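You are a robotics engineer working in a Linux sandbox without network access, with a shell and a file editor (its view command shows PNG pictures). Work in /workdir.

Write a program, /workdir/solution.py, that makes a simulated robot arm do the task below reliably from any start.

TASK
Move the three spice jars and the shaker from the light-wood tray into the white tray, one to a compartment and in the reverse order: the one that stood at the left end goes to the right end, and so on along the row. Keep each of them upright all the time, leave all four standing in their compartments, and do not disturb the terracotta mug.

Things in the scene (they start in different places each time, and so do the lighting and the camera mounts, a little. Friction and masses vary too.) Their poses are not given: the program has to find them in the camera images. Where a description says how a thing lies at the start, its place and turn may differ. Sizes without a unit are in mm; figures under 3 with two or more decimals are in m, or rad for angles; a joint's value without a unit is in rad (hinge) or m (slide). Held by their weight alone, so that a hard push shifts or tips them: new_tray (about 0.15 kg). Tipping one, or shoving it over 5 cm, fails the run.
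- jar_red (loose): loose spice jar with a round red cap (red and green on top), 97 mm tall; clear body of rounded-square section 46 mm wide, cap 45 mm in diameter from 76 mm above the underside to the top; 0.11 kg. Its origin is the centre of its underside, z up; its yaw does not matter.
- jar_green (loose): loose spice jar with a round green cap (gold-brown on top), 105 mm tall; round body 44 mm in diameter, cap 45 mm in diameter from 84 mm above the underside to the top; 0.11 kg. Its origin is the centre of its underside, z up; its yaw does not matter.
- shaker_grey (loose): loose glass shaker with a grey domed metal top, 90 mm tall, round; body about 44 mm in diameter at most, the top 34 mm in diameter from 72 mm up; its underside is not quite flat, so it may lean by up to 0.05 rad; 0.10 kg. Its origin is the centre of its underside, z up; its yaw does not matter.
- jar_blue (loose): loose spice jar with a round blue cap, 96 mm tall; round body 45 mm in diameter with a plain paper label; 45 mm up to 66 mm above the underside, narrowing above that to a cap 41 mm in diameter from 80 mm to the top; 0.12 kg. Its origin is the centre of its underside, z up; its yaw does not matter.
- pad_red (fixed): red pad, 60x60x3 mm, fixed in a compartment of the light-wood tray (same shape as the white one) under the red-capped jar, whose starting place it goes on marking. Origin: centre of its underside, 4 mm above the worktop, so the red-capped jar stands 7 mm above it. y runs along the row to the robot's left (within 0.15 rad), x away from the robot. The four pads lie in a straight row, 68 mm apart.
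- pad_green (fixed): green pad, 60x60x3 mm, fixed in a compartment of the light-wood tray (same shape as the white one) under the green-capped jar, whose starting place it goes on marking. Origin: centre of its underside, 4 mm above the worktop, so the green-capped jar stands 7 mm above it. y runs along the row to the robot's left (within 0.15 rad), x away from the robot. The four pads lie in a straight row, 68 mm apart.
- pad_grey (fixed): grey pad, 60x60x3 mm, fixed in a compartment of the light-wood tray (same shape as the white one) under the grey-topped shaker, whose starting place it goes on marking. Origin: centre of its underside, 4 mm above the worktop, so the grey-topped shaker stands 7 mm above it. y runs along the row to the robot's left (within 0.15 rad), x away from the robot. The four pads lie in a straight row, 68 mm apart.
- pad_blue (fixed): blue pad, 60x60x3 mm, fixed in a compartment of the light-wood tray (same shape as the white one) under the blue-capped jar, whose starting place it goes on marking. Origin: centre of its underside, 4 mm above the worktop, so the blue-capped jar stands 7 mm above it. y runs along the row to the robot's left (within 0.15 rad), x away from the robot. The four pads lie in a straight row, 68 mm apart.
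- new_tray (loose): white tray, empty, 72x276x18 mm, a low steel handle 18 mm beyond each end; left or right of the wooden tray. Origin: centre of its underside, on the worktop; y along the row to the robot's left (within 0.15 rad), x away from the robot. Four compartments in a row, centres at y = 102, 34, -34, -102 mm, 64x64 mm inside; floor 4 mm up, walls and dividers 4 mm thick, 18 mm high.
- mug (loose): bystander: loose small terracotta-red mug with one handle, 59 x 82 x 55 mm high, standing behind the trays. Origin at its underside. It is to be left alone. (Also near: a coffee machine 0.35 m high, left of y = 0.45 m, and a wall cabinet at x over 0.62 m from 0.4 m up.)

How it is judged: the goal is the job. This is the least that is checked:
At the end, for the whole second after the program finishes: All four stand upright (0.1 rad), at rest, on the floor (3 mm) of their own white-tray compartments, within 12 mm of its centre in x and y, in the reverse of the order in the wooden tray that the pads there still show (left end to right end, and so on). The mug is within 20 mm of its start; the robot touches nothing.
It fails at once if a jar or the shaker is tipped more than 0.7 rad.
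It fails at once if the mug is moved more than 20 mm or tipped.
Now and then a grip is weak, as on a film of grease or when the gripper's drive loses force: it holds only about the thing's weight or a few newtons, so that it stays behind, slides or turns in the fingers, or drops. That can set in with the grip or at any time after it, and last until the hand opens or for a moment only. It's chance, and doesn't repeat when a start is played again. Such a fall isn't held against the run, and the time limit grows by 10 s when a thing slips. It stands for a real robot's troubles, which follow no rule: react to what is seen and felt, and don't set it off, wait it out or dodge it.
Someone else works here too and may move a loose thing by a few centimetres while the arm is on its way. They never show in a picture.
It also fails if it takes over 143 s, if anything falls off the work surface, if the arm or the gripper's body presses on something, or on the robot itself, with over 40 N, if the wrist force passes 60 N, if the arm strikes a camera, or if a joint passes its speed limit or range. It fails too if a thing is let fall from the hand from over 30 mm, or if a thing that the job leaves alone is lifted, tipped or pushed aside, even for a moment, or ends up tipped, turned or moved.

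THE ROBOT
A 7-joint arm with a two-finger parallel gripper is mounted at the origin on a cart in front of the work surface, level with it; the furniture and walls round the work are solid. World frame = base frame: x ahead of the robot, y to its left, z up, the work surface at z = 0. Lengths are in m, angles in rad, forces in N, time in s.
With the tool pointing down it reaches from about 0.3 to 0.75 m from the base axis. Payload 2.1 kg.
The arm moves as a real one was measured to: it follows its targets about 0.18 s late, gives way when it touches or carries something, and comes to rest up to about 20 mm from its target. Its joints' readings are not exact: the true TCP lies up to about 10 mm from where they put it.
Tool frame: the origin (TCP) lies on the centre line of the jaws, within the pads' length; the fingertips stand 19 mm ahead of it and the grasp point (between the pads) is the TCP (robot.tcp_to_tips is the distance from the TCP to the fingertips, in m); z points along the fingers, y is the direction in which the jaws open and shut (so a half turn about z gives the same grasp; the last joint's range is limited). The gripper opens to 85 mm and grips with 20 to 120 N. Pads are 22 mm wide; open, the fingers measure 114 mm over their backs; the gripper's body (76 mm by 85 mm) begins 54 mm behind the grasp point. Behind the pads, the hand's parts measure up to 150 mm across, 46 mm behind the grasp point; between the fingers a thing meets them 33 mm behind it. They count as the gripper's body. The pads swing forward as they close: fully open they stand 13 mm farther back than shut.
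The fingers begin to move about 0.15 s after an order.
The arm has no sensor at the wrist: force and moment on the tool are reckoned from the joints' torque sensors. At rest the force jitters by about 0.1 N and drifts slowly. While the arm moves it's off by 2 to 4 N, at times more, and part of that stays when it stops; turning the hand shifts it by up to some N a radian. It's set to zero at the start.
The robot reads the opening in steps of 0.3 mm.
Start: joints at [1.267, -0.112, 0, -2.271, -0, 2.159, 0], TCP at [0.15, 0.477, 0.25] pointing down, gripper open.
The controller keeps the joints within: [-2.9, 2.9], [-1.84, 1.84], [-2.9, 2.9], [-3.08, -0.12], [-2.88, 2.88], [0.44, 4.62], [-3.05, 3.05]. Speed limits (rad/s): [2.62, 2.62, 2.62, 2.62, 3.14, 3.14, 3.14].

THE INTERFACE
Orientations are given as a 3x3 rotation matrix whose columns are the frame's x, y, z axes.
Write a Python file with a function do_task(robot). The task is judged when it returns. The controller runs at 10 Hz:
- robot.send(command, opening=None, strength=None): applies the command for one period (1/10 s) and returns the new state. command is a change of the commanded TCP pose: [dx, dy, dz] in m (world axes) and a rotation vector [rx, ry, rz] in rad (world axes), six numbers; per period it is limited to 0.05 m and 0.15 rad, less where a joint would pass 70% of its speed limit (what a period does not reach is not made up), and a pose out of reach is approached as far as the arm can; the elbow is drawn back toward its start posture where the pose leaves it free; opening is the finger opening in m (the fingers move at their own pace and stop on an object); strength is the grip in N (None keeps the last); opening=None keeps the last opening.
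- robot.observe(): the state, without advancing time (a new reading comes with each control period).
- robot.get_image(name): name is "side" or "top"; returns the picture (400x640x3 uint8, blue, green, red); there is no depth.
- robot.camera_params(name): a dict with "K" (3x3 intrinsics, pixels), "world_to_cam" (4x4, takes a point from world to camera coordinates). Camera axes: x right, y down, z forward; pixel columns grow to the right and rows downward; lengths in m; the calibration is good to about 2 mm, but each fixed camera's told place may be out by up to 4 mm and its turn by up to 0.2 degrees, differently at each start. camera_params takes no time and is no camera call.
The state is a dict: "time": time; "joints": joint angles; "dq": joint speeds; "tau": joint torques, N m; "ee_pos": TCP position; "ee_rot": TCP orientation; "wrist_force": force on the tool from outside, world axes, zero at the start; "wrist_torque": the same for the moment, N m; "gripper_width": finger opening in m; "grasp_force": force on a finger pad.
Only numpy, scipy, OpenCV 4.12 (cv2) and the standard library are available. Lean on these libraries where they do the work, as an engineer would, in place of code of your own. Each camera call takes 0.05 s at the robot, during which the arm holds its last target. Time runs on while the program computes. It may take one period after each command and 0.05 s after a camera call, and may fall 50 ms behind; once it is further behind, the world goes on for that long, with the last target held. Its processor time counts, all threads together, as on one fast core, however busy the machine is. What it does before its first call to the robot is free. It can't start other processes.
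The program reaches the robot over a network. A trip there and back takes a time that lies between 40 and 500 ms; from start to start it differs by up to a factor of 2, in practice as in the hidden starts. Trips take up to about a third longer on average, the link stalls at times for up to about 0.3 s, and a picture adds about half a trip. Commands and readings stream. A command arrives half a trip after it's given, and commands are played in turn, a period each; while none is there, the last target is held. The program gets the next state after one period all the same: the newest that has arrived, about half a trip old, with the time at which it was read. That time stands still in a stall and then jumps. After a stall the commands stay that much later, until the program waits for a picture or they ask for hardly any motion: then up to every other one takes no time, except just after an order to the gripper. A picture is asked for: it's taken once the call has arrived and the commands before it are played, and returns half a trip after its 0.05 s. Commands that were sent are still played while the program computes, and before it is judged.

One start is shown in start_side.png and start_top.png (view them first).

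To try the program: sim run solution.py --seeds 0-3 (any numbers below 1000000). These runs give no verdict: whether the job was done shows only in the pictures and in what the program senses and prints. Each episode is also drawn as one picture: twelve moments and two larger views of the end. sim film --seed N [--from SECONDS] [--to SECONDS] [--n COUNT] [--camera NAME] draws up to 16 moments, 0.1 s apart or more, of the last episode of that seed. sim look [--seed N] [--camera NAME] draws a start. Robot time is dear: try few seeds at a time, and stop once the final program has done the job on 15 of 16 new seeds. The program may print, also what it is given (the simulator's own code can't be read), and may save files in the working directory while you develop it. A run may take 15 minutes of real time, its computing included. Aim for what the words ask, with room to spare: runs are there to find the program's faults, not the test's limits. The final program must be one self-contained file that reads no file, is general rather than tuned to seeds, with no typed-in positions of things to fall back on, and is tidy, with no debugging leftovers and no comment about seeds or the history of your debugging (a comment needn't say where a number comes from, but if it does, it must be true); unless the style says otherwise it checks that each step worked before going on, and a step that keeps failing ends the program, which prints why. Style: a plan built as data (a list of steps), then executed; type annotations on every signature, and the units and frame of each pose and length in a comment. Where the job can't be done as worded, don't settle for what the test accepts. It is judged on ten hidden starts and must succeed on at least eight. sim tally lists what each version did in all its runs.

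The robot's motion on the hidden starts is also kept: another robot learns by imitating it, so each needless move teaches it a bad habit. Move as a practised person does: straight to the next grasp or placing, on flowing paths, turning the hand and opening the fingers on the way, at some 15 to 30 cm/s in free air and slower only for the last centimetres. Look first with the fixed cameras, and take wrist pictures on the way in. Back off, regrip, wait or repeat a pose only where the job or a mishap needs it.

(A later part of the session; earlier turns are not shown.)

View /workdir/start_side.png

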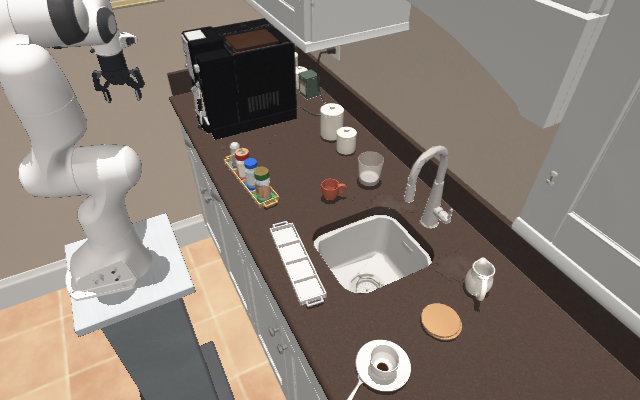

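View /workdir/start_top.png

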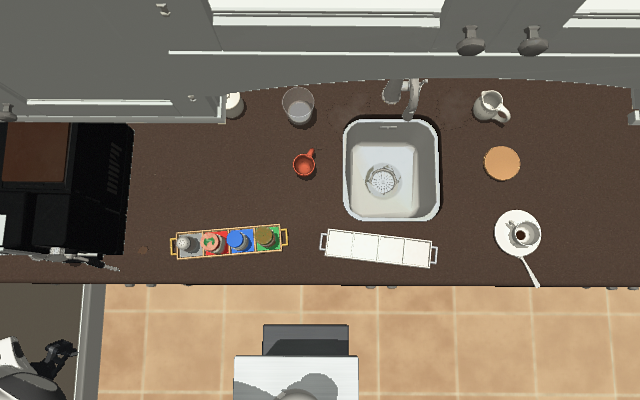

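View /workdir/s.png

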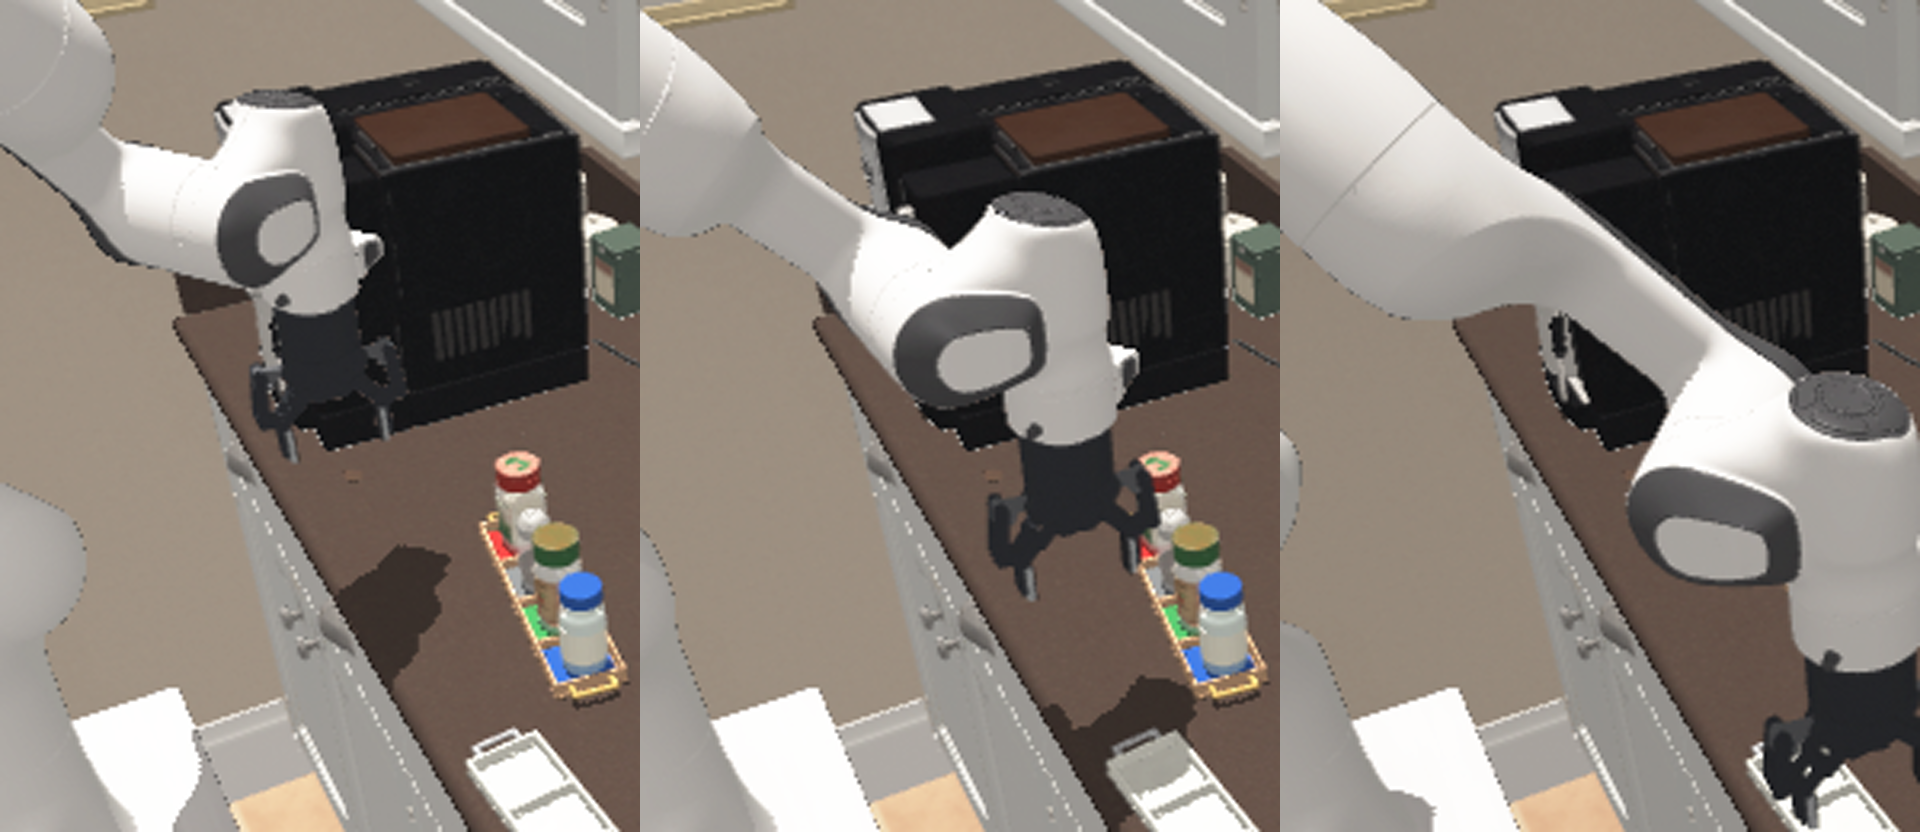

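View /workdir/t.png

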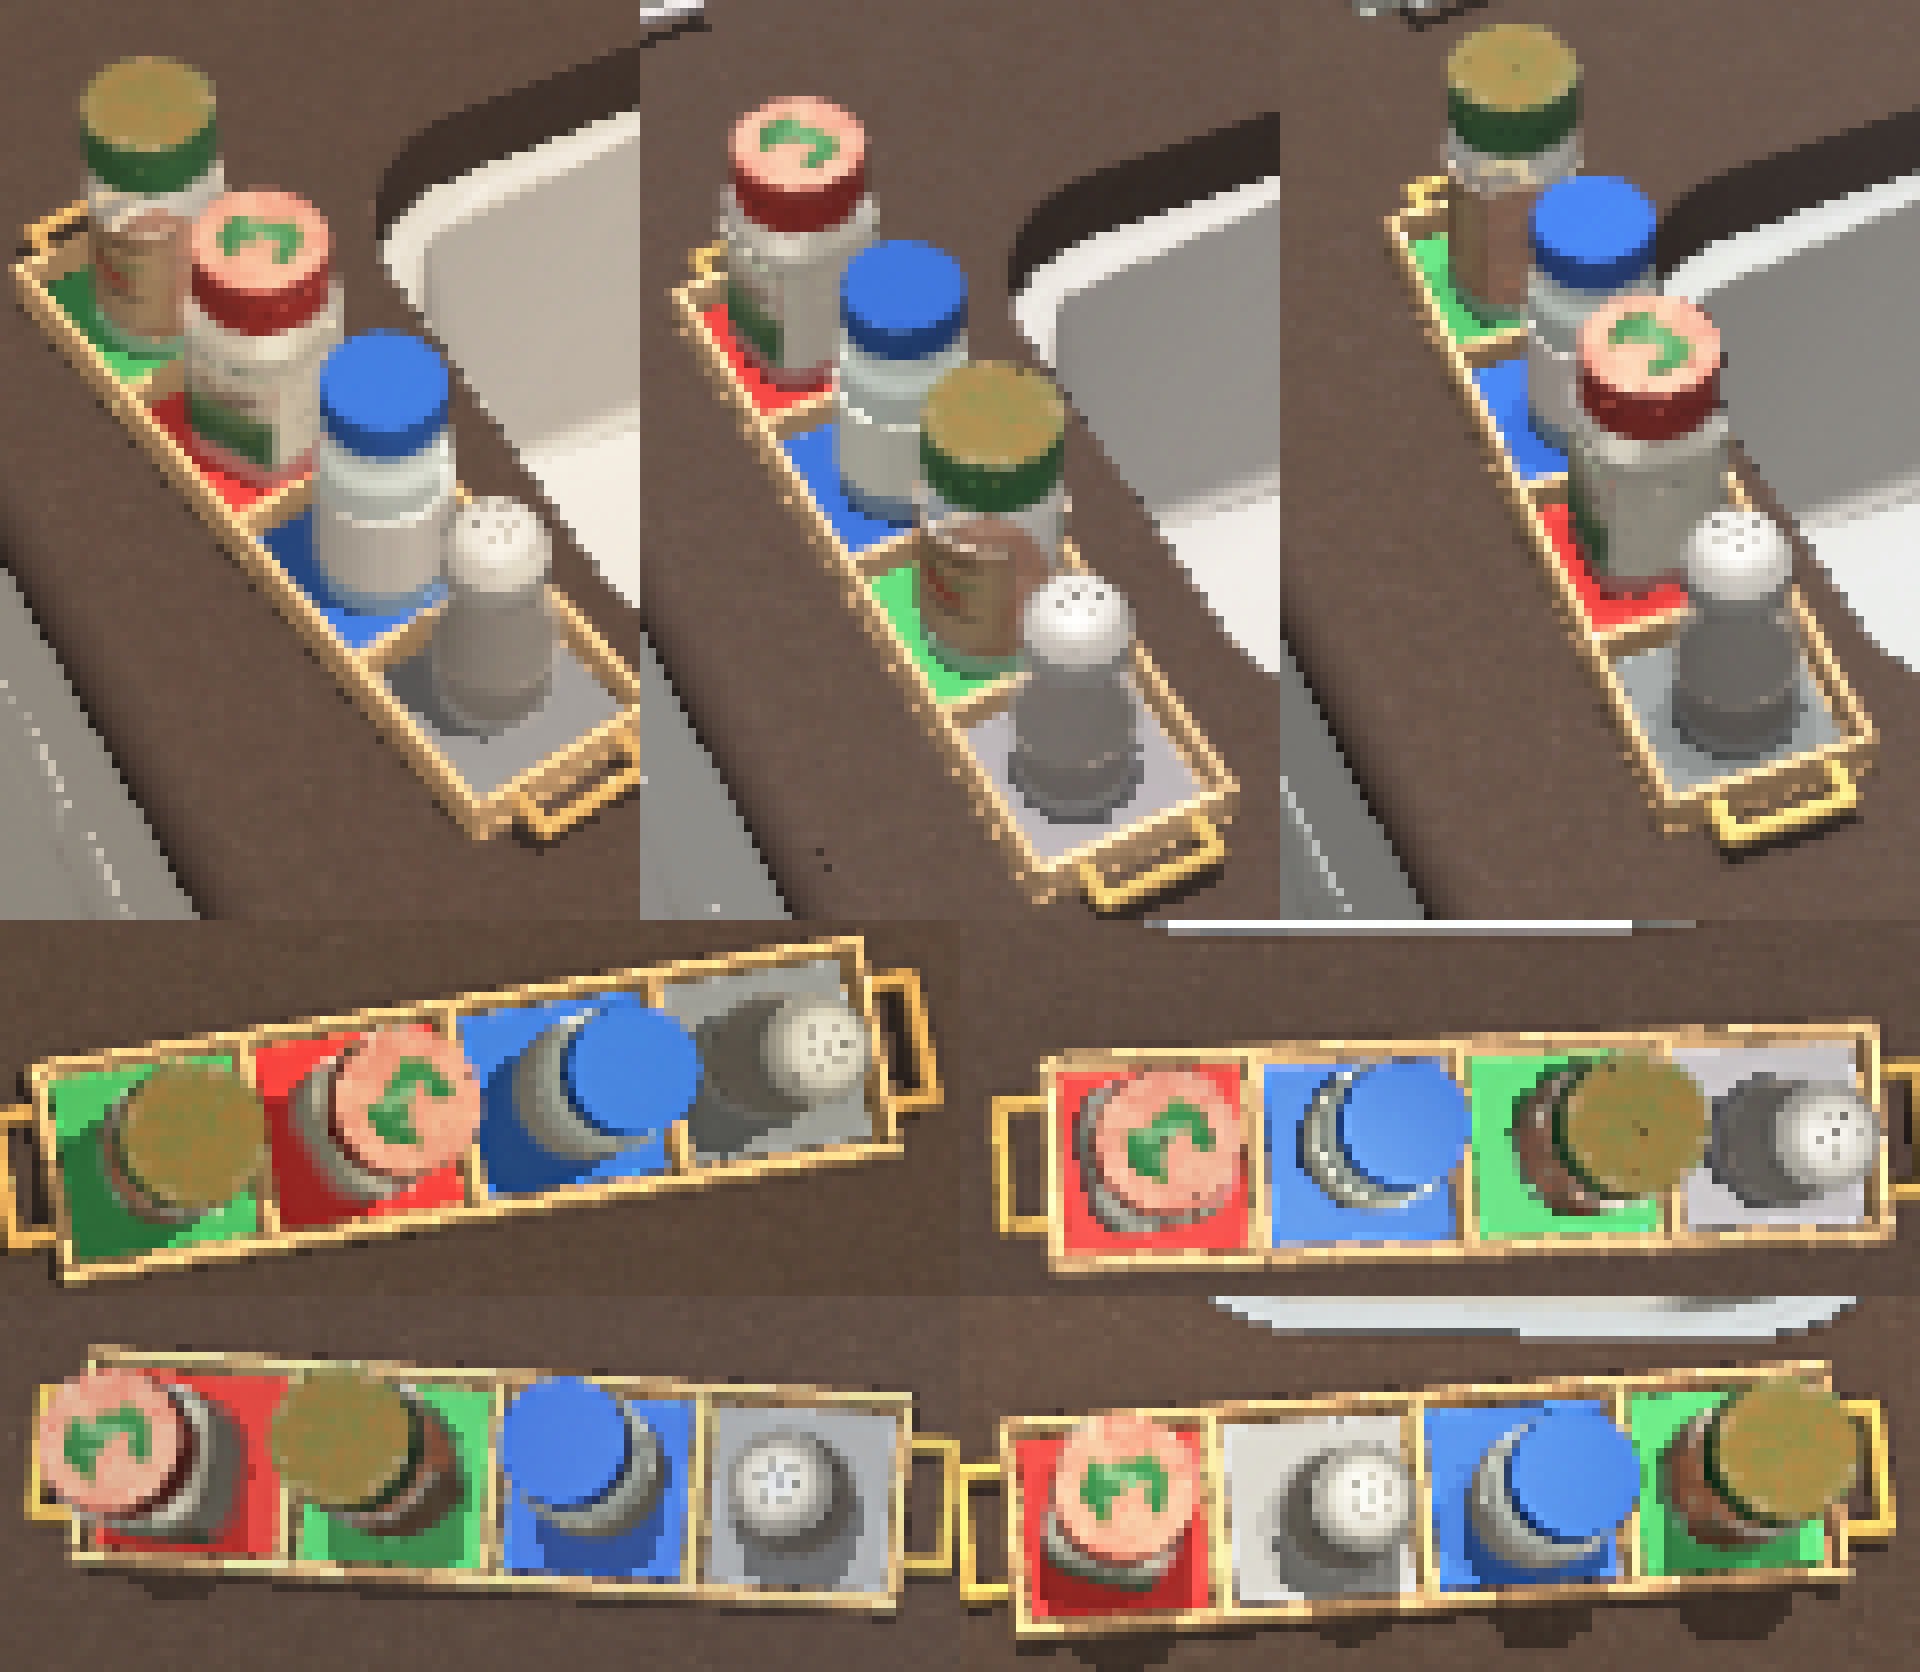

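```bash
cd /workdir; cat > a1.py <<'E'
import pickle,glob,cv2,numpy as np
from scipy.spatial.transform import Rotation as Ro
np.set_printoptions(precision=3,suppress=True,linewidth=180)
d=pickle.load(open(sorted(glob.glob('data/e*.pkl'))[-1],'rb'))
h=np.pi/2
DH=[(0,.333,0),(0,0,-h),(0,.316,h),(.0825,0,h),(-.0825,.384,-h),(0,0,h),(.088,0,h)]
def fk(q):
    T=np.eye(4);o=[]
    for (a,dd,al),t in zip(DH,q):
        c,s,ca,sa=np.cos(t),np.sin(t),np.cos(al),np.sin(al)
        T=T@np.array([[c,-s,0,a],[s*ca,c*ca,-sa,-dd*sa],[s*sa,c*sa,ca,dd*ca],[0,0,0,1]]);o.append(T)
    return o
D=np.array([[0,1,0],[1,0,0],[0,0,-1.]])
if __name__=="__main__":
  qp=None
  for P in d['pics']:
    s=P['s'];F=fk(s['joints']);T=F[-1]
    if qp is None: print(T[:3,:3].T@(s['ee_pos']-T[:3,3])*1e3,T[:3,:3].T@s['ee_rot'])
    else:
        J=np.array([np.r_[np.cross(f[:3,2],s['ee_pos']-f[:3,3]),f[:3,2]] for f in F]).T
        e=np.r_[s['ee_pos']-P['cmd'],Ro.from_matrix(s['ee_rot']@D.T).as_rotvec()]
        print('q',s['joints'],'\n  dq',s['joints']-qp,'\n  e',np.linalg.pinv(J)@e*1e3, T[:3,:3].T@(s['ee_pos']-T[:3,3])*1e3)
    qp=s['joints']
E
python3 a1.py
```

```text
[  0.   -0.  261.4] [[ 1.  0.  0.]
 [ 0.  1. -0.]
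 [ 0.  0.  1.]]
q [ 0.969 -0.275 -0.178 -2.527 -0.071  2.235 -0.713] 
  dq [-0.298 -0.17  -0.178 -0.256 -0.071  0.076 -0.713] 
  e [ -0.183  28.042   4.441  23.588  -1.255 -16.157  19.031] [  0.   -0.  261.4]
q [ 0.764 -0.108 -0.18  -2.532 -0.041  2.419 -0.943] 
  dq [-0.205  0.167 -0.002 -0.005  0.03   0.184 -0.23 ] 
  e [ -1.036  -9.211   4.467 -13.876 -13.264  -2.01   25.781] [  0.   -0.  261.4]
q [ 0.488 -0.24  -0.185 -2.674 -0.074  2.419 -1.191] 
  dq [-0.276 -0.132 -0.005 -0.142 -0.033 -0.    -0.248] 
  e [  1.21   24.803   4.51   20.137   1.887 -13.56   17.553] [  0.   -0.  261.4]
q [ 0.195 -0.298 -0.202 -2.731 -0.104  2.419 -1.477] 
  dq [-0.293 -0.057 -0.017 -0.056 -0.03   0.    -0.286] 
  e [ -0.227  27.583   6.413  19.646  -3.114 -10.19   18.894] [  0.   -0.  261.4]
q [-0.141 -0.255 -0.239 -2.68  -0.096  2.419 -1.86 ] 
  dq [-0.337  0.042 -0.037  0.051  0.009 -0.    -0.382] 
  e [ -3.143 -18.256   7.343 -16.202  -7.313 -12.56   21.834] [  0.    0.  261.4]
q [-0.44  -0.029 -0.225 -2.444 -0.022  2.419 -2.207] 
  dq [-0.298  0.226  0.014  0.236  0.073 -0.    -0.347] 
  e [  1.046 -11.199   2.765 -21.712 -16.624  13.507  27.828] [  0.    0.  261.4]
q [-0.535 -0.144 -0.127 -2.341 -0.022  2.198 -2.207] 
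  dq [-0.095 -0.115  0.097  0.103  0.    -0.221 -0.   ] 
  e [ 0.902  2.682  2.606 -3.594  0.941  6.327 14.217] [  0.    0.  261.4]
q [ 0.192 -0.34   0.281 -2.522  0.136  2.181 -1.205] 
  dq [ 0.726 -0.196  0.408 -0.181  0.158 -0.016  1.002] 
  e [  8.371 -15.158 -11.914 -16.142  21.814  -9.3   -29.261] [  0.   -0.  261.4]
q [ 0.327  0.012  0.157 -2.632  0.038  2.629 -1.131] 
  dq [ 0.135  0.352 -0.124 -0.11  -0.098  0.447  0.074] 
  e [ -1.123   5.779   0.646   1.772  39.345 -11.841 -45.66 ] [  0.   -0.  261.4]
q [ 0.39   0.012  0.094 -2.632  0.038  2.629 -1.131] 
  dq [ 0.063 -0.    -0.063  0.    -0.     0.     0.   ] 
  e [ -1.119   5.819   0.606   1.765  38.412 -11.744 -44.989] [  0.   -0.  261.4]
```

```bash
cd /workdir; cat > a2.py <<'E'
from a1 import *
from scipy.optimize import least_squares
log=d['log']
def build(w):
    z=np.zeros(7);qp=log[0][1]['joints'];rows=[];k=1
    for i,(c,s) in enumerate(log):
        z=np.clip(z+(s['joints']-qp)/w,-1,1);qp=s['joints']
        if i+1==len(log) or log[i+1][1]['time']-s['time']>.6:
            F=fk(qp);J=np.array([np.r_[np.cross(f[:3,2],s['ee_pos']-f[:3,3]),f[:3,2]] for f in F]).T
            rows.append((J,z.copy(),np.r_[s['ee_pos']-c,Ro.from_matrix(s['ee_rot']@D.T).as_rotvec()],np.r_[s['wrist_force'],s['wrist_torque']]))
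    return rows
W=np.r_[1e3,1e3,1e3,200,200,200]
for w in(.0005,.002,.006,.02):
  rows=build(w)
  def res(x):
    o=[]
    for J,z,e,_ in rows:
        K=J.T@np.diag([x[7]]*3+[15]*3)@J+np.diag([40,30,50,25,35,25,10])
        o.append((e-J@np.linalg.solve(K,-x[:7]*z)-x[8:14])*W)
    return np.ravel(o)
  r=least_squares(res,np.r_[[.5]*7,750,np.zeros(6)],x_scale='jac');print(w,r.x,np.std(r.fun.reshape(-1,6),0))
print(r.fun.reshape(-1,6))
for r in build(.002):print(r[1])
E
python3 a2.py
```

```text
0.0005 [ -0.498   0.701  -0.56    0.849   0.331   0.647   0.427 617.259  -0.002   0.001  -0.004   0.006   0.005  -0.   ] [2.085 1.147 1.676 1.28  0.888 0.218]
0.002 [ -0.518   0.69   -0.594   0.86    0.375   0.587   0.427 626.127  -0.002   0.001  -0.003   0.005   0.005   0.   ] [2.124 1.126 1.659 1.266 0.978 0.174]
0.006 [ -0.616   0.669  -0.733   0.848   0.352   0.301   0.418 570.29   -0.002   0.001  -0.003   0.004   0.009   0.   ] [2.272 1.098 1.584 1.2   1.349 0.21 ]
0.02 [ -0.829   0.733  -1.287   0.908   0.263   0.096   0.404 635.277  -0.003   0.001  -0.003   0.004   0.01    0.   ] [2.365 1.317 1.467 1.184 1.599 0.226]
[[ 1.899  0.535  0.39  -1.196 -0.104 -0.354]
 [-1.675 -3.396 -1.108 -2.34  -1.     0.274]
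 [ 1.756  0.857  0.786  0.441 -0.444 -0.399]
 [ 2.699  0.432  0.111  0.476 -1.008 -0.059]
 [-1.579  2.034  1.123  1.068  1.337  0.255]
 [ 0.924  0.229 -1.154 -0.828 -0.749  0.131]
 [ 3.873  0.262  2.729  1.68  -3.299  0.247]
 [-2.583 -0.445  1.156 -0.881  2.519 -0.036]
 [-2.706 -0.142 -1.99   0.905  1.431 -0.033]
 [-2.608 -0.366 -2.043  0.674  1.316 -0.027]]
[-1.    -0.999  1.    -1.    -0.998  1.    -1.   ]
[-1.     1.     1.     1.     1.     0.994 -1.   ]
[-1.    -0.998  1.    -1.    -0.999  0.998 -1.   ]
[-1.    -0.997  1.    -1.    -0.999  0.996 -1.   ]
[-1.     1.     1.     0.995  0.349  0.996 -1.   ]
[-1.     0.997  1.     0.998  1.     0.896 -0.995]
[-1.    -0.978  1.     0.998  0.998 -1.    -0.996]
[ 1.     1.    -1.     0.995 -1.     1.     1.   ]
[ 1.     0.999 -1.    -0.996 -0.998  1.     1.   ]
[ 1.     1.    -1.    -0.997 -1.     0.994  1.   ]
```

```bash
cd /workdir; cat > a3.py <<'E'
from a1 import *
from scipy.optimize import minimize
from scipy.ndimage import map_coordinates as mc
def pr(c,p):
    q=(p@c['world_to_cam'][:3,:3].T+c['world_to_cam'][:3,3])@c['K'].T;return q[...,:2]/q[...,2:]
a=np.linspace(0,2*np.pi,48,endpoint=False)
def disc(x,F):
    T=F[5];R=Ro.from_rotvec([0,0,x[4]]).as_matrix()
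    return (x[:3]+x[3]*np.c_[np.cos(a),0*a,np.sin(a)]@R.T)@T[:3,:3].T+T[:3,3]
def rim(x,F):
    T=F[6];return np.c_[x[1]*np.cos(a),x[1]*np.sin(a),0*a+x[0]]@T[:3,:3].T+T[:3,3]
r=[]
for n,f,x in(('top',disc,np.array([.088,.08,0,.03,0])),('side',disc,np.array([.088,.08,0,.03,0])),('side',rim,[.105,.043])):
    row=[]
    for P in d['pics'][2:7]+[d['pics'][9]]:
        u=pr(d['cam'][n],f(x,fk(P['s']['joints'])));c=u.mean(0);k=6
        M=np.array([[k,0,160-k*c[0]],[0,k,160-k*c[1]]]);im=cv2.warpAffine(P[n],M,(320,320),flags=cv2.INTER_CUBIC)
        for p in (u-c)*k+160: cv2.circle(im,tuple(np.round(p).astype(int)),1,(0,0,255),-1)
        row.append(im)
    r.append(np.hstack(row))
C=[pickle.load(open(f,'rb')) for f in sorted(glob.glob('data/c*.pkl'))]
z=lambda im,k:cv2.resize(im,None,fx=k,fy=k,interpolation=cv2.INTER_NEAREST)
r.append(np.hstack([z(C[6]['side'][205:310,270:350],6),z(C[0]['side'][110:215,220:300],6),z(C[6]['top'][170:275,300:460],6)]))
cv2.imwrite('t.png',np.vstack(r))
for c in C: print(np.linalg.inv(c['top_p']['world_to_cam'])[:3,3],np.linalg.inv(c['side_p']['world_to_cam'])[:3,3])
E
python3 a3.py
```

View /workdir/t.png

```text
[ 0.339 -0.048  1.333] [ 0.108 -0.923  0.942]
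[ 0.337 -0.036  1.336] [ 0.091 -0.928  0.919]
[ 0.339 -0.055  1.355] [ 0.09  -0.933  0.933]
[ 0.341 -0.049  1.33 ] [ 0.097 -0.921  0.942]
[ 0.315 -0.049  1.36 ] [ 0.12  -0.933  0.926]
[ 0.324 -0.054  1.359] [ 0.113 -0.929  0.936]
[ 0.323 -0.068  1.359] [ 0.094 -0.935  0.941]
[ 0.341 -0.038  1.329] [ 0.093 -0.948  0.912]
[ 0.314 -0.041  1.349] [ 0.12  -0.919  0.934]
[ 0.311 -0.054  1.356] [ 0.11  -0.949  0.926]
```

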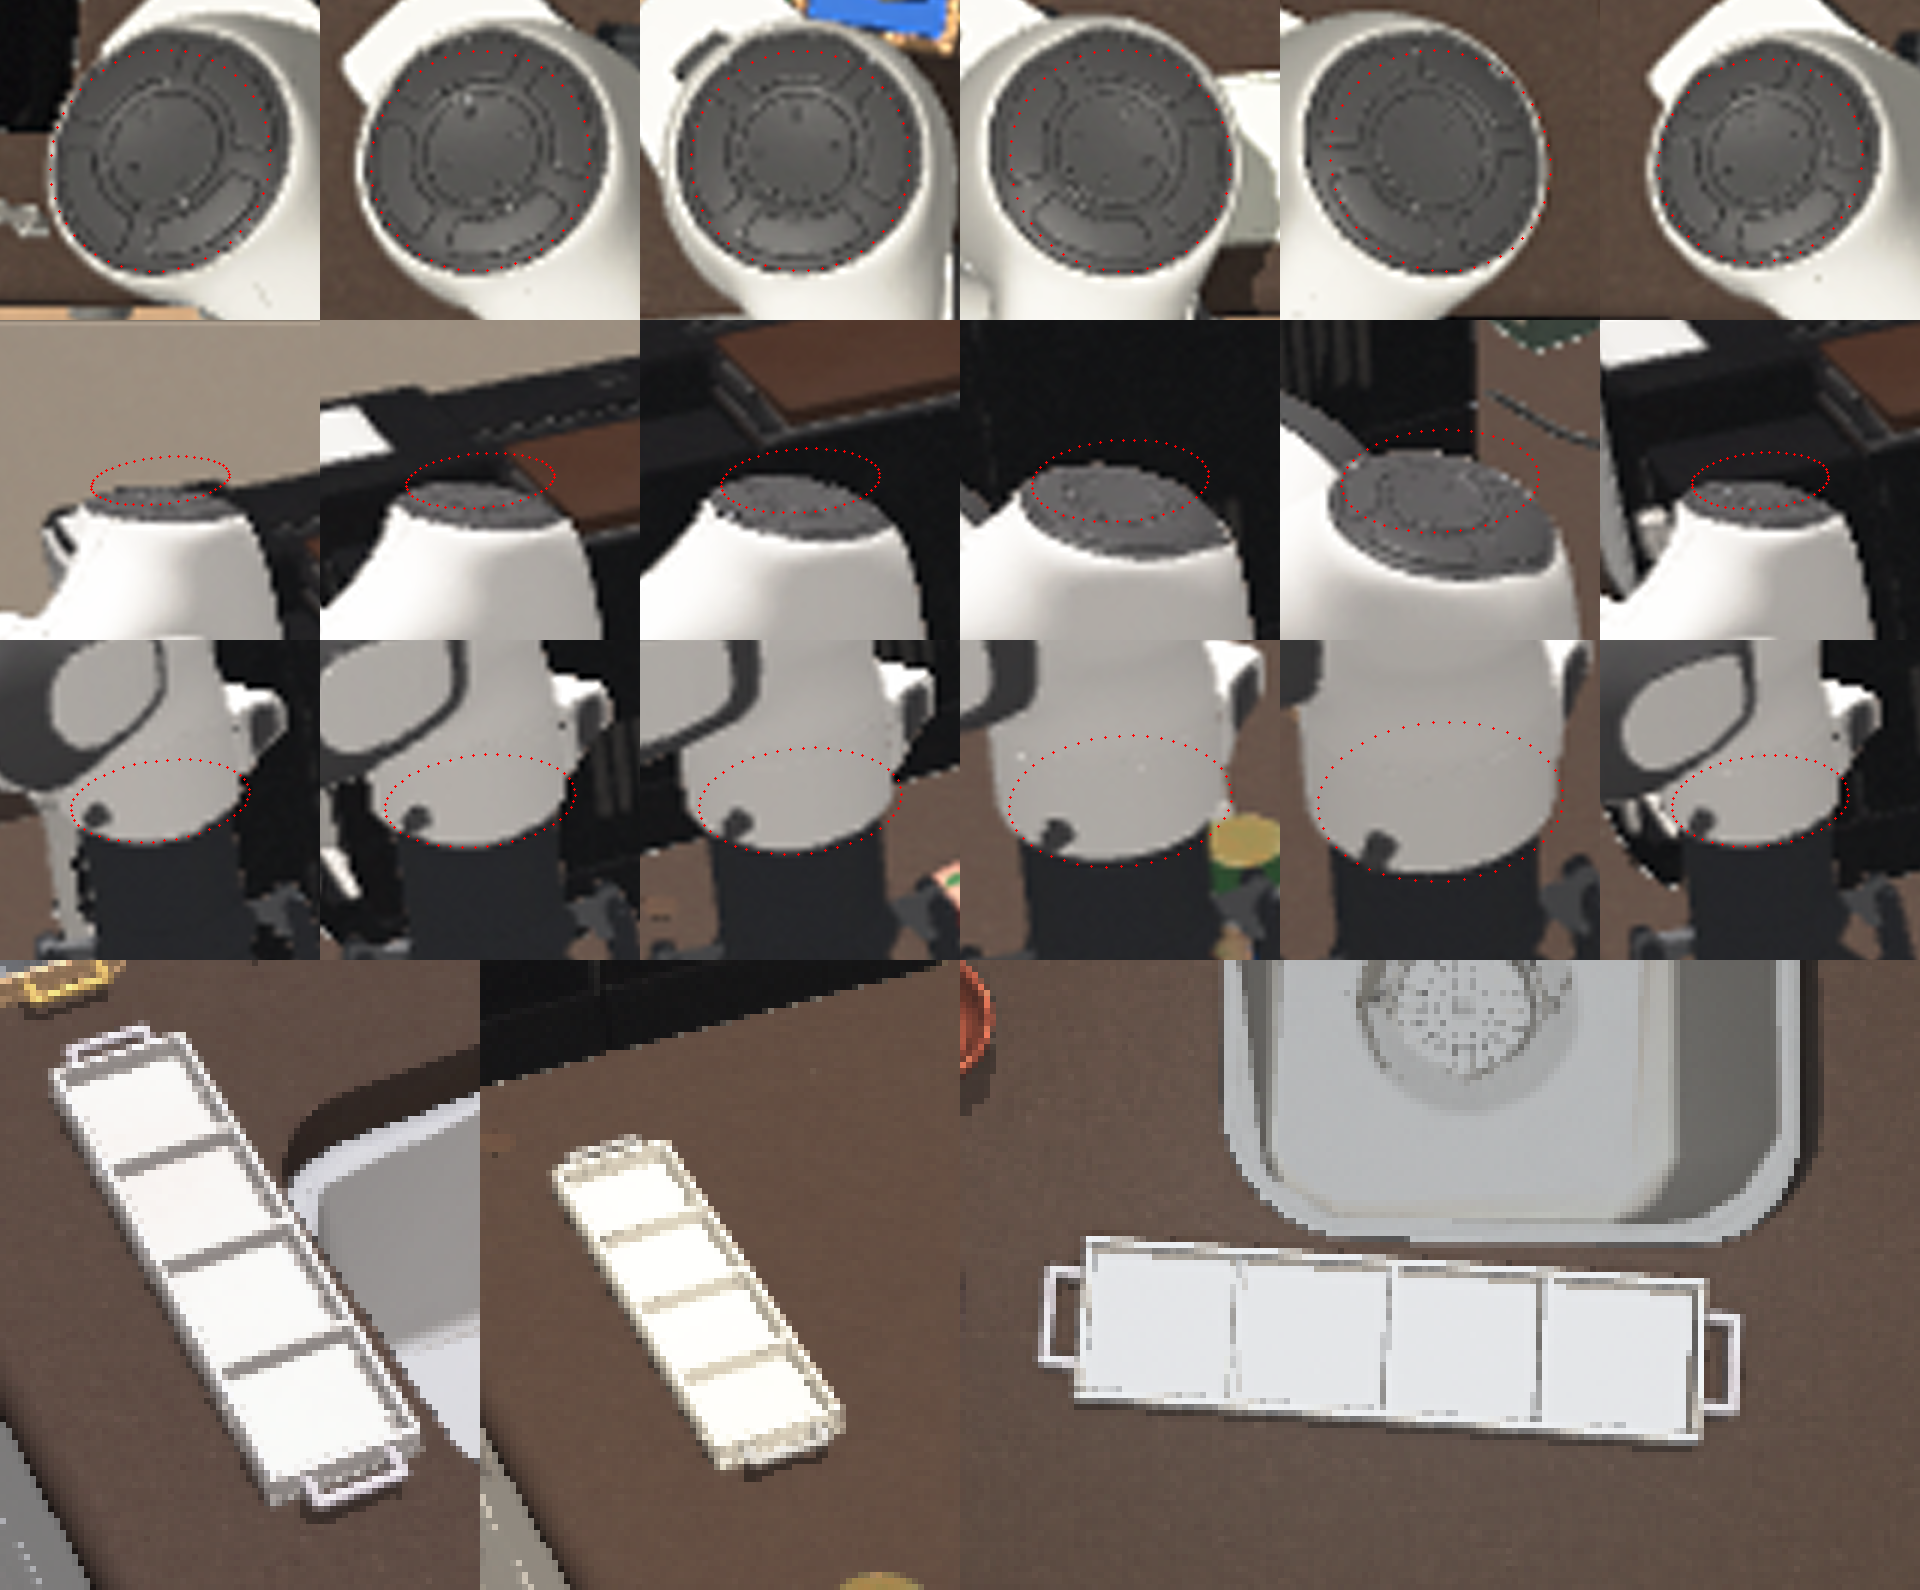

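```bash
cd /workdir; cat > p1.py <<'E'
"""Move three spice jars and a shaker into the white tray, in reverse order.

Lengths are in m, angles in rad, forces in N and times in s. Poses are in the
world (robot base) frame unless a comment names another frame. A "spot" is a
pose in the horizontal plane: [x, y, yaw].
"""
from collections import deque
from dataclasses import dataclass
from typing import Any, Callable, Optional, Sequence

import cv2
import numpy as np
from scipy.optimize import least_squares
from scipy.spatial.transform import Rotation

Array = np.ndarray
UP = np.array([0.0, 0.0, 1.0])


class Failure(Exception):
    """The job cannot go on."""


# ---------------------------------------------------------------- the things

@dataclass(frozen=True)
class Jar:
    """Lengths in m, heights above the jar's underside."""
    name: str
    height: float
    cap_height: float            # centre of the cap's outline
    cap_radius: float
    domed: bool
    grip_height: float           # where the TCP goes
    grip_width: float
    hsv_low: tuple[int, int, int]   # colour range of the cap's top, OpenCV HSV
    hsv_high: tuple[int, int, int]


JARS = (
    Jar("red jar", 0.097, 0.097, 0.0220, False, 0.086, 0.045, (0, 55, 130), (12, 165, 255)),
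    Jar("green jar", 0.105, 0.105, 0.0220, False, 0.090, 0.045, (16, 95, 60), (36, 215, 215)),
    Jar("blue jar", 0.096, 0.096, 0.0200, False, 0.078, 0.045, (102, 130, 90), (118, 255, 255)),
    Jar("shaker", 0.090, 0.077, 0.0165, True, 0.072, 0.036, (0, 0, 135), (180, 50, 255)),
)
TRAY_HALF = (0.036, 0.138)       # m, tray frame x and y
TRAY_RIM = 0.018                 # m above the worktop
TRAY_FLOOR = 0.004               # m above the worktop
PAD_TOP = 0.007                  # m above the worktop
COMPARTMENTS = (0.102, 0.034, -0.034, -0.102)   # m, tray frame y, left to right
WORKSPACE = ((0.28, 0.66), (-0.52, 0.45))       # m, world x and y ranges that are searched


def place_points(points: Array, spots: Array) -> Array:
    """Carry points (M x 3, m, a thing's frame) to the world at N spots: N x M x 3."""
    x, y, z = points.T
    cos, sin = np.cos(spots[:, 2:]), np.sin(spots[:, 2:])
    wx = spots[:, :1] + cos * x - sin * y
    wy = spots[:, 1:2] + sin * x + cos * y
    return np.stack([wx, wy, np.broadcast_to(z, wx.shape)], axis=-1)


def compartment_centre(tray: Array, index: int) -> Array:
    """World xy (m) of a compartment of the tray standing at the given spot."""
    return tray[:2] + COMPARTMENTS[index] * np.array([-np.sin(tray[2]), np.cos(tray[2])])


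# -------------------------------------------------------------------- vision

@dataclass
class Camera:
    intrinsics: Array            # 3 x 3, pixels
    rotation: Array              # 3 x 3, world axes to camera axes
    position: Array              # m, world

    @staticmethod
    def from_params(params: dict[str, Any]) -> "Camera":
        pose = np.asarray(params["world_to_cam"], float)
        return Camera(np.asarray(params["K"], float), pose[:3, :3], -pose[:3, :3].T @ pose[:3, 3])

    def project(self, points: Array) -> Array:
        """Pixels (... x 2) of world points (... x 3, m)."""
        rays = (points - self.position) @ (self.intrinsics @ self.rotation).T
        return rays[..., :2] / rays[..., 2:]

    def moved(self, twist: Array) -> "Camera":
        """This camera shifted (m) and turned (rad) along the world axes."""
        turn = Rotation.from_rotvec(twist[3:]).as_matrix()
        return Camera(self.intrinsics, self.rotation @ turn.T, self.position + twist[:3])


class View:
    """One picture and the camera that took it."""

    def __init__(self, camera: Camera, image: Array) -> None:
        self.camera = camera
        self.hsv = cv2.cvtColor(image, cv2.COLOR_BGR2HSV)
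        self.colour = cv2.GaussianBlur(image.astype(np.float32), (3, 3), 0.55)
        blue, green, red = cv2.split(self.colour)
        self.white = cv2.min(cv2.min(blue, green), red)

    def sample(self, layer: Array, points: Array) -> Array:
        """Values of an image layer at world points (N x M x 3, m)."""
        pixels = self.camera.project(points).astype(np.float32)
        return cv2.remap(layer, pixels, None, cv2.INTER_LINEAR)

    def step(self, layer: Array, points: Array, across: Array, spots: Array) -> Array:
        """Rise of a layer from points - across to points + across (m, a thing's frame)."""
        return (self.sample(layer, place_points(points + across, spots))
                - self.sample(layer, place_points(points - across, spots)))


# How well a thing fits the picture at each of N spots, given the grid's pitch (m).
Scorer = Callable[[Array, float], Array]


def squash(contrast: Array, knee: float) -> Array:
    """Limit a contrast to +-1, so that no single strong edge rules a fit."""
    return contrast / (np.abs(contrast) + knee)


def spot_grid(centre: Array, reach: float, pitch: float, yaws: Sequence[float] = (0.0,)) -> Array:
    """Spots within reach (m) of the centre spot, turned by each of the yaws (rad)."""
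    count = int(np.ceil(reach / pitch))
    steps = np.arange(-count, count + 1) * pitch
    return centre + np.stack(np.meshgrid(steps, steps, yaws), axis=-1).reshape(-1, 3)


def best_spot(scorers: Sequence[Scorer], spots: Array, pitch: float,
              lever: Optional[float] = None) -> tuple[Array, float]:
    """Best of the spots, refined on ever finer grids, and its mean score.

    The yaw is refined too if the thing's half length, lever (m), is given.
    """
    while True:
        scores = np.mean([scorer(spots, pitch) for scorer in scorers], axis=0)
        best = spots[np.argmax(scores)]
        if pitch < 0.0004:
            return best, float(scores.max())
        pitch /= 2
        yaws = np.arange(-2, 3) * pitch / lever if lever else (0.0,)
        spots = spot_grid(best, 1.9 * pitch, pitch, yaws)


def ring(normal: Array, count: int) -> Array:
    """Unit vectors spread evenly round a normal."""
    first = np.cross(normal, [1.0, 0.0, 0.0])
    first /= np.linalg.norm(first)
    second = np.cross(normal, first) / np.linalg.norm(normal)
    angles = np.linspace(0, 2 * np.pi, count, endpoint=False)[:, None]
    return np.cos(angles) * first + np.sin(angles) * second


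def tray_scorer(view: View, near: Array) -> Scorer:
    """Fit of the white tray's silhouette and dividers, as seen near the given spot."""
    half_x, half_y = TRAY_HALF
    eye = Rotation.from_rotvec(-near[2] * UP).apply(view.camera.position - [*near[:2], 0.0])
    edges = []                   # a point (m) and the way to the brighter side, tray frame
    for side in (-1, 1):
        z = 0.0 if side * eye[0] > half_x else TRAY_RIM
        edges += [(side * half_x, y, z, -side, 0, 0) for y in np.linspace(-0.13, 0.13, 18)]
        z = 0.0 if side * eye[1] > half_y else TRAY_RIM
        edges += [(x, side * half_y, z, 0, -side, 0) for x in np.linspace(-0.032, 0.032, 10)]
    if abs(eye[1]) > 0.5 * eye[2]:           # seen aslant, a divider's face is a dark band
        side = np.sign(eye[1])
        for y in np.convolve(COMPARTMENTS, [0.5, 0.5], "valid") + side * 0.002:
            for x in np.linspace(-0.022, 0.022, 4):
                edges += [(x, y, TRAY_RIM, 0, 0, 1.3), (x, y, TRAY_FLOOR, 0, 0, -1.3)]
    points, across = np.hsplit(np.array(edges), 2)

    def score(spots: Array, pitch: float) -> Array:
        rise = view.step(view.white, points, across * max(0.002, 0.8 * pitch), spots)
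        return squash(rise, 50.0).mean(axis=1)
    return score


def cap_mask(view: View, jar: Jar) -> Array:
    """1 where the picture has the colour of the jar's cap, else 0."""
    return cv2.inRange(view.hsv, jar.hsv_low, jar.hsv_high).astype(np.float32) / 255


def cap_scorer(view: View, jar: Jar, base: Array) -> Scorer:
    """Fit of the cap's outline and colour, for an underside near base (m, world)."""
    centre = (base[2] + jar.cap_height) * UP
    sight = view.camera.position - base - jar.cap_height * UP
    spokes = ring(sight if jar.domed else UP, 28)
    outline = centre + jar.cap_radius * spokes
    inside = centre + jar.cap_radius * np.vstack([0.75 * spokes[::2], 0.35 * spokes[::7]])
    mask = cap_mask(view, jar)

    def score(spots: Array, pitch: float) -> Array:
        rise = view.step(view.colour, outline, -spokes * max(0.0018, 0.8 * pitch), spots)
        edge = squash(np.linalg.norm(rise, axis=-1), 30.0).mean(axis=1)
        fill = view.sample(mask, place_points(inside, spots)).mean(axis=1)
        return edge * np.minimum(1.0, fill / 0.85) ** 2
    return score


def workspace_spots(view: View, mask: Array, z: float, patch: tuple[float, float],
                    share: float, pitch: float) -> Array:
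    """Spots at height z (m) round which the mask fills a share of a patch (m, x by y)."""
    x, y = np.meshgrid(*(np.arange(*span, pitch) for span in WORKSPACE), indexing="ij")
    flat = view.sample(mask, np.stack([x, y, np.full_like(x, z)], axis=-1))
    filled = cv2.blur(flat, (int(patch[1] / pitch) | 1, int(patch[0] / pitch) | 1)) > share
    return np.stack([x, y, np.zeros_like(x)], axis=-1)[filled]
E
cat > t1.py <<'E'
from p1 import *
import pickle,glob,time
np.set_printoptions(precision=1,suppress=True,linewidth=180)
rows=[]
def crop(im,cam,c,pts,k=5,w=190):
    u=cam.project(c);M=np.array([[k,0,w/2-k*u[0]],[0,k,75-k*u[1]]]);o=cv2.warpAffine(im,M,(w,150),flags=cv2.INTER_CUBIC)
    for p in (cam.project(pts)-u)*k+[w/2,75]: cv2.circle(o,tuple(np.round(p).astype(int)),1,(255,0,255),-1)
    return o
for f in sorted(glob.glob('data/c*.pkl')):
    d=pickle.load(open(f,'rb'));t0=time.process_time()
    V=[View(Camera.from_params(d[n+'_p']),d[n]) for n in('top','side')]
    sp=workspace_spots(V[0],(V[0].white>140).astype(np.float32),.01,(.04,.24),.85,.008)
    sp=(sp[:,None]+np.outer(np.arange(-.18,.19,.06),UP)).reshape(-1,3)
    tr,s=best_spot([tray_scorer(v,sp.mean(0)) for v in V],sp,.008,.138)
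    e=[best_spot([tray_scorer(v,tr)],spot_grid(tr,.012,.003),.003,.138) for v in V]
    print(len(sp),'tray',tr*1e3,round(e[0][1],2),round(e[1][1],2),(e[1][0]-e[0][0])*1e3);row=[]
    for j in JARS:
        sp=workspace_spots(V[0],cap_mask(V[0],j),j.cap_height+PAD_TOP,(1.5*j.cap_radius,)*2,.5,.004)
        b=np.r_[sp.mean(0)[:2],PAD_TOP]
        p,s=best_spot([cap_scorer(V[0],j,b)],sp,.004)
        b=np.r_[p[:2],PAD_TOP]
        e=[best_spot([cap_scorer(v,j,b)],spot_grid(p,.015,.003),.003) for v in V]
        print('  ',len(sp),j.name,p*1e3,round(e[0][1],2),round(e[1][1],2),(e[1][0]-e[0][0])*1e3)
        for v,n,(q,_) in zip(V,('top','side'),e):
            c=np.r_[q[:2],PAD_TOP+j.cap_height];row.append(crop(d[n],v.camera,c,c+j.cap_radius*ring(v.camera.position-c if j.domed else UP,20)))
    rows.append(np.hstack(row));print('   t',time.process_time()-t0)
cv2.imwrite('t.png',np.vstack(rows))
E
python3 t1.py
```

View /workdir/t.png

```text
504 tray [465.5 201.5 -25.4] 0.7 0.49 [  4.5 -11.2   0. ]
   22 red jar [ 423. -226.    0.] 0.65 0.66 [ 4.9 -6.   0. ]
   85 green jar [ 415.  -160.7    0. ] 0.61 0.66 [ 3.4 -7.5  0. ]
   106 blue jar [ 433. -295.    0.] 0.72 0.74 [ 2.6 -8.6  0. ]
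   3312 shaker [ 441.8 -359.     0. ] 0.6 0.67 [-1.5 -3.4  0. ]
   t 0.07278338100000004
1715 tray [ 397.3 -223.    69.1] 0.7 0.51 [-5.2  0.8 -8.2]
   32 red jar [541.8 196.5   0. ] 0.77 0.31 [-7.5 -6.   0. ]
   70 green jar [518.   56.3   0. ] 0.65 0.6 [-6.4 -0.4  0. ]
   139 blue jar [509.  -10.7   0. ] 0.73 0.7 [-5.6 -1.9  0. ]
   3777 shaker [519.8 123.    0. ] 0.61 0.51 [ 3.7 17.3  0. ]
   t 0.09177377499999995
805 tray [ 452.8  166.5 -100.1] 0.69 0.54 [ 1.9 -4.1  0. ]
   48 red jar [ 424.  -159.7    0. ] 0.66 0.72 [1.1 0.4 0. ]
   65 green jar [ 426. -303.    0.] 0.7 0.66 [0.7 1.1 0. ]
   110 blue jar [ 429.8 -233.7    0. ] 0.75 0.73 [-1.1  1.1  0. ]
   3246 shaker [ 420.3 -370.2    0. ] 0.66 0.71 [4.9 5.2 0. ]
   t 0.06580997500000008
749 tray [ 430.5 -267.  -100.1] 0.68 0.52 [ 4.1 -3.4  5.4]
/workdir/t1.py:19: RuntimeWarning: Mean of empty slice.
  b=np.r_[sp.mean(0)[:2],PAD_TOP]
numpy/_core/_methods.py:136: RuntimeWarning: invalid value encountered in divide
  ret = um.true_divide(
Traceback (most recent call last):
  File "/workdir/t1.py", line 20, in <module>
    p,s=best_spot([cap_scorer(V[0],j,b)],sp,.004)
        ~~~~~~~~~^^^^^^^^^^^^^^^^^^^^^^^^^^^^^^^^
  File "/workdir/p1.py", line 136, in best_spot
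    scores = np.mean([scorer(spots, pitch) for scorer in scorers], axis=0)
                      ~~~~~~^^^^^^^^^^^^^^
  File "/workdir/p1.py", line 192, in score
    rise = view.step(view.colour, outline, -spokes * max(0.0018, 0.8 * pitch), spots)
  File "/workdir/p1.py", line 109, in step
    return (self.sample(layer, place_points(points + across, spots))
            ~~~~~~~~~~~^^^^^^^^^^^^^^^^^^^^^^^^^^^^^^^^^^^^^^^^^^^^^
  File "/workdir/p1.py", line 105, in sample
    return cv2.remap(layer, pixels, None, cv2.INTER_LINEAR)
           ~~~~~~~~~^^^^^^^^^^^^^^^^^^^^^^^^^^^^^^^^^^^^^^^
cv2.error: OpenCV(4.12.0) /io/opencv/modules/imgproc/src/imgwarp.cpp:1703: error: (-215:Assertion failed) !_map1.empty() in function 'remap'
```

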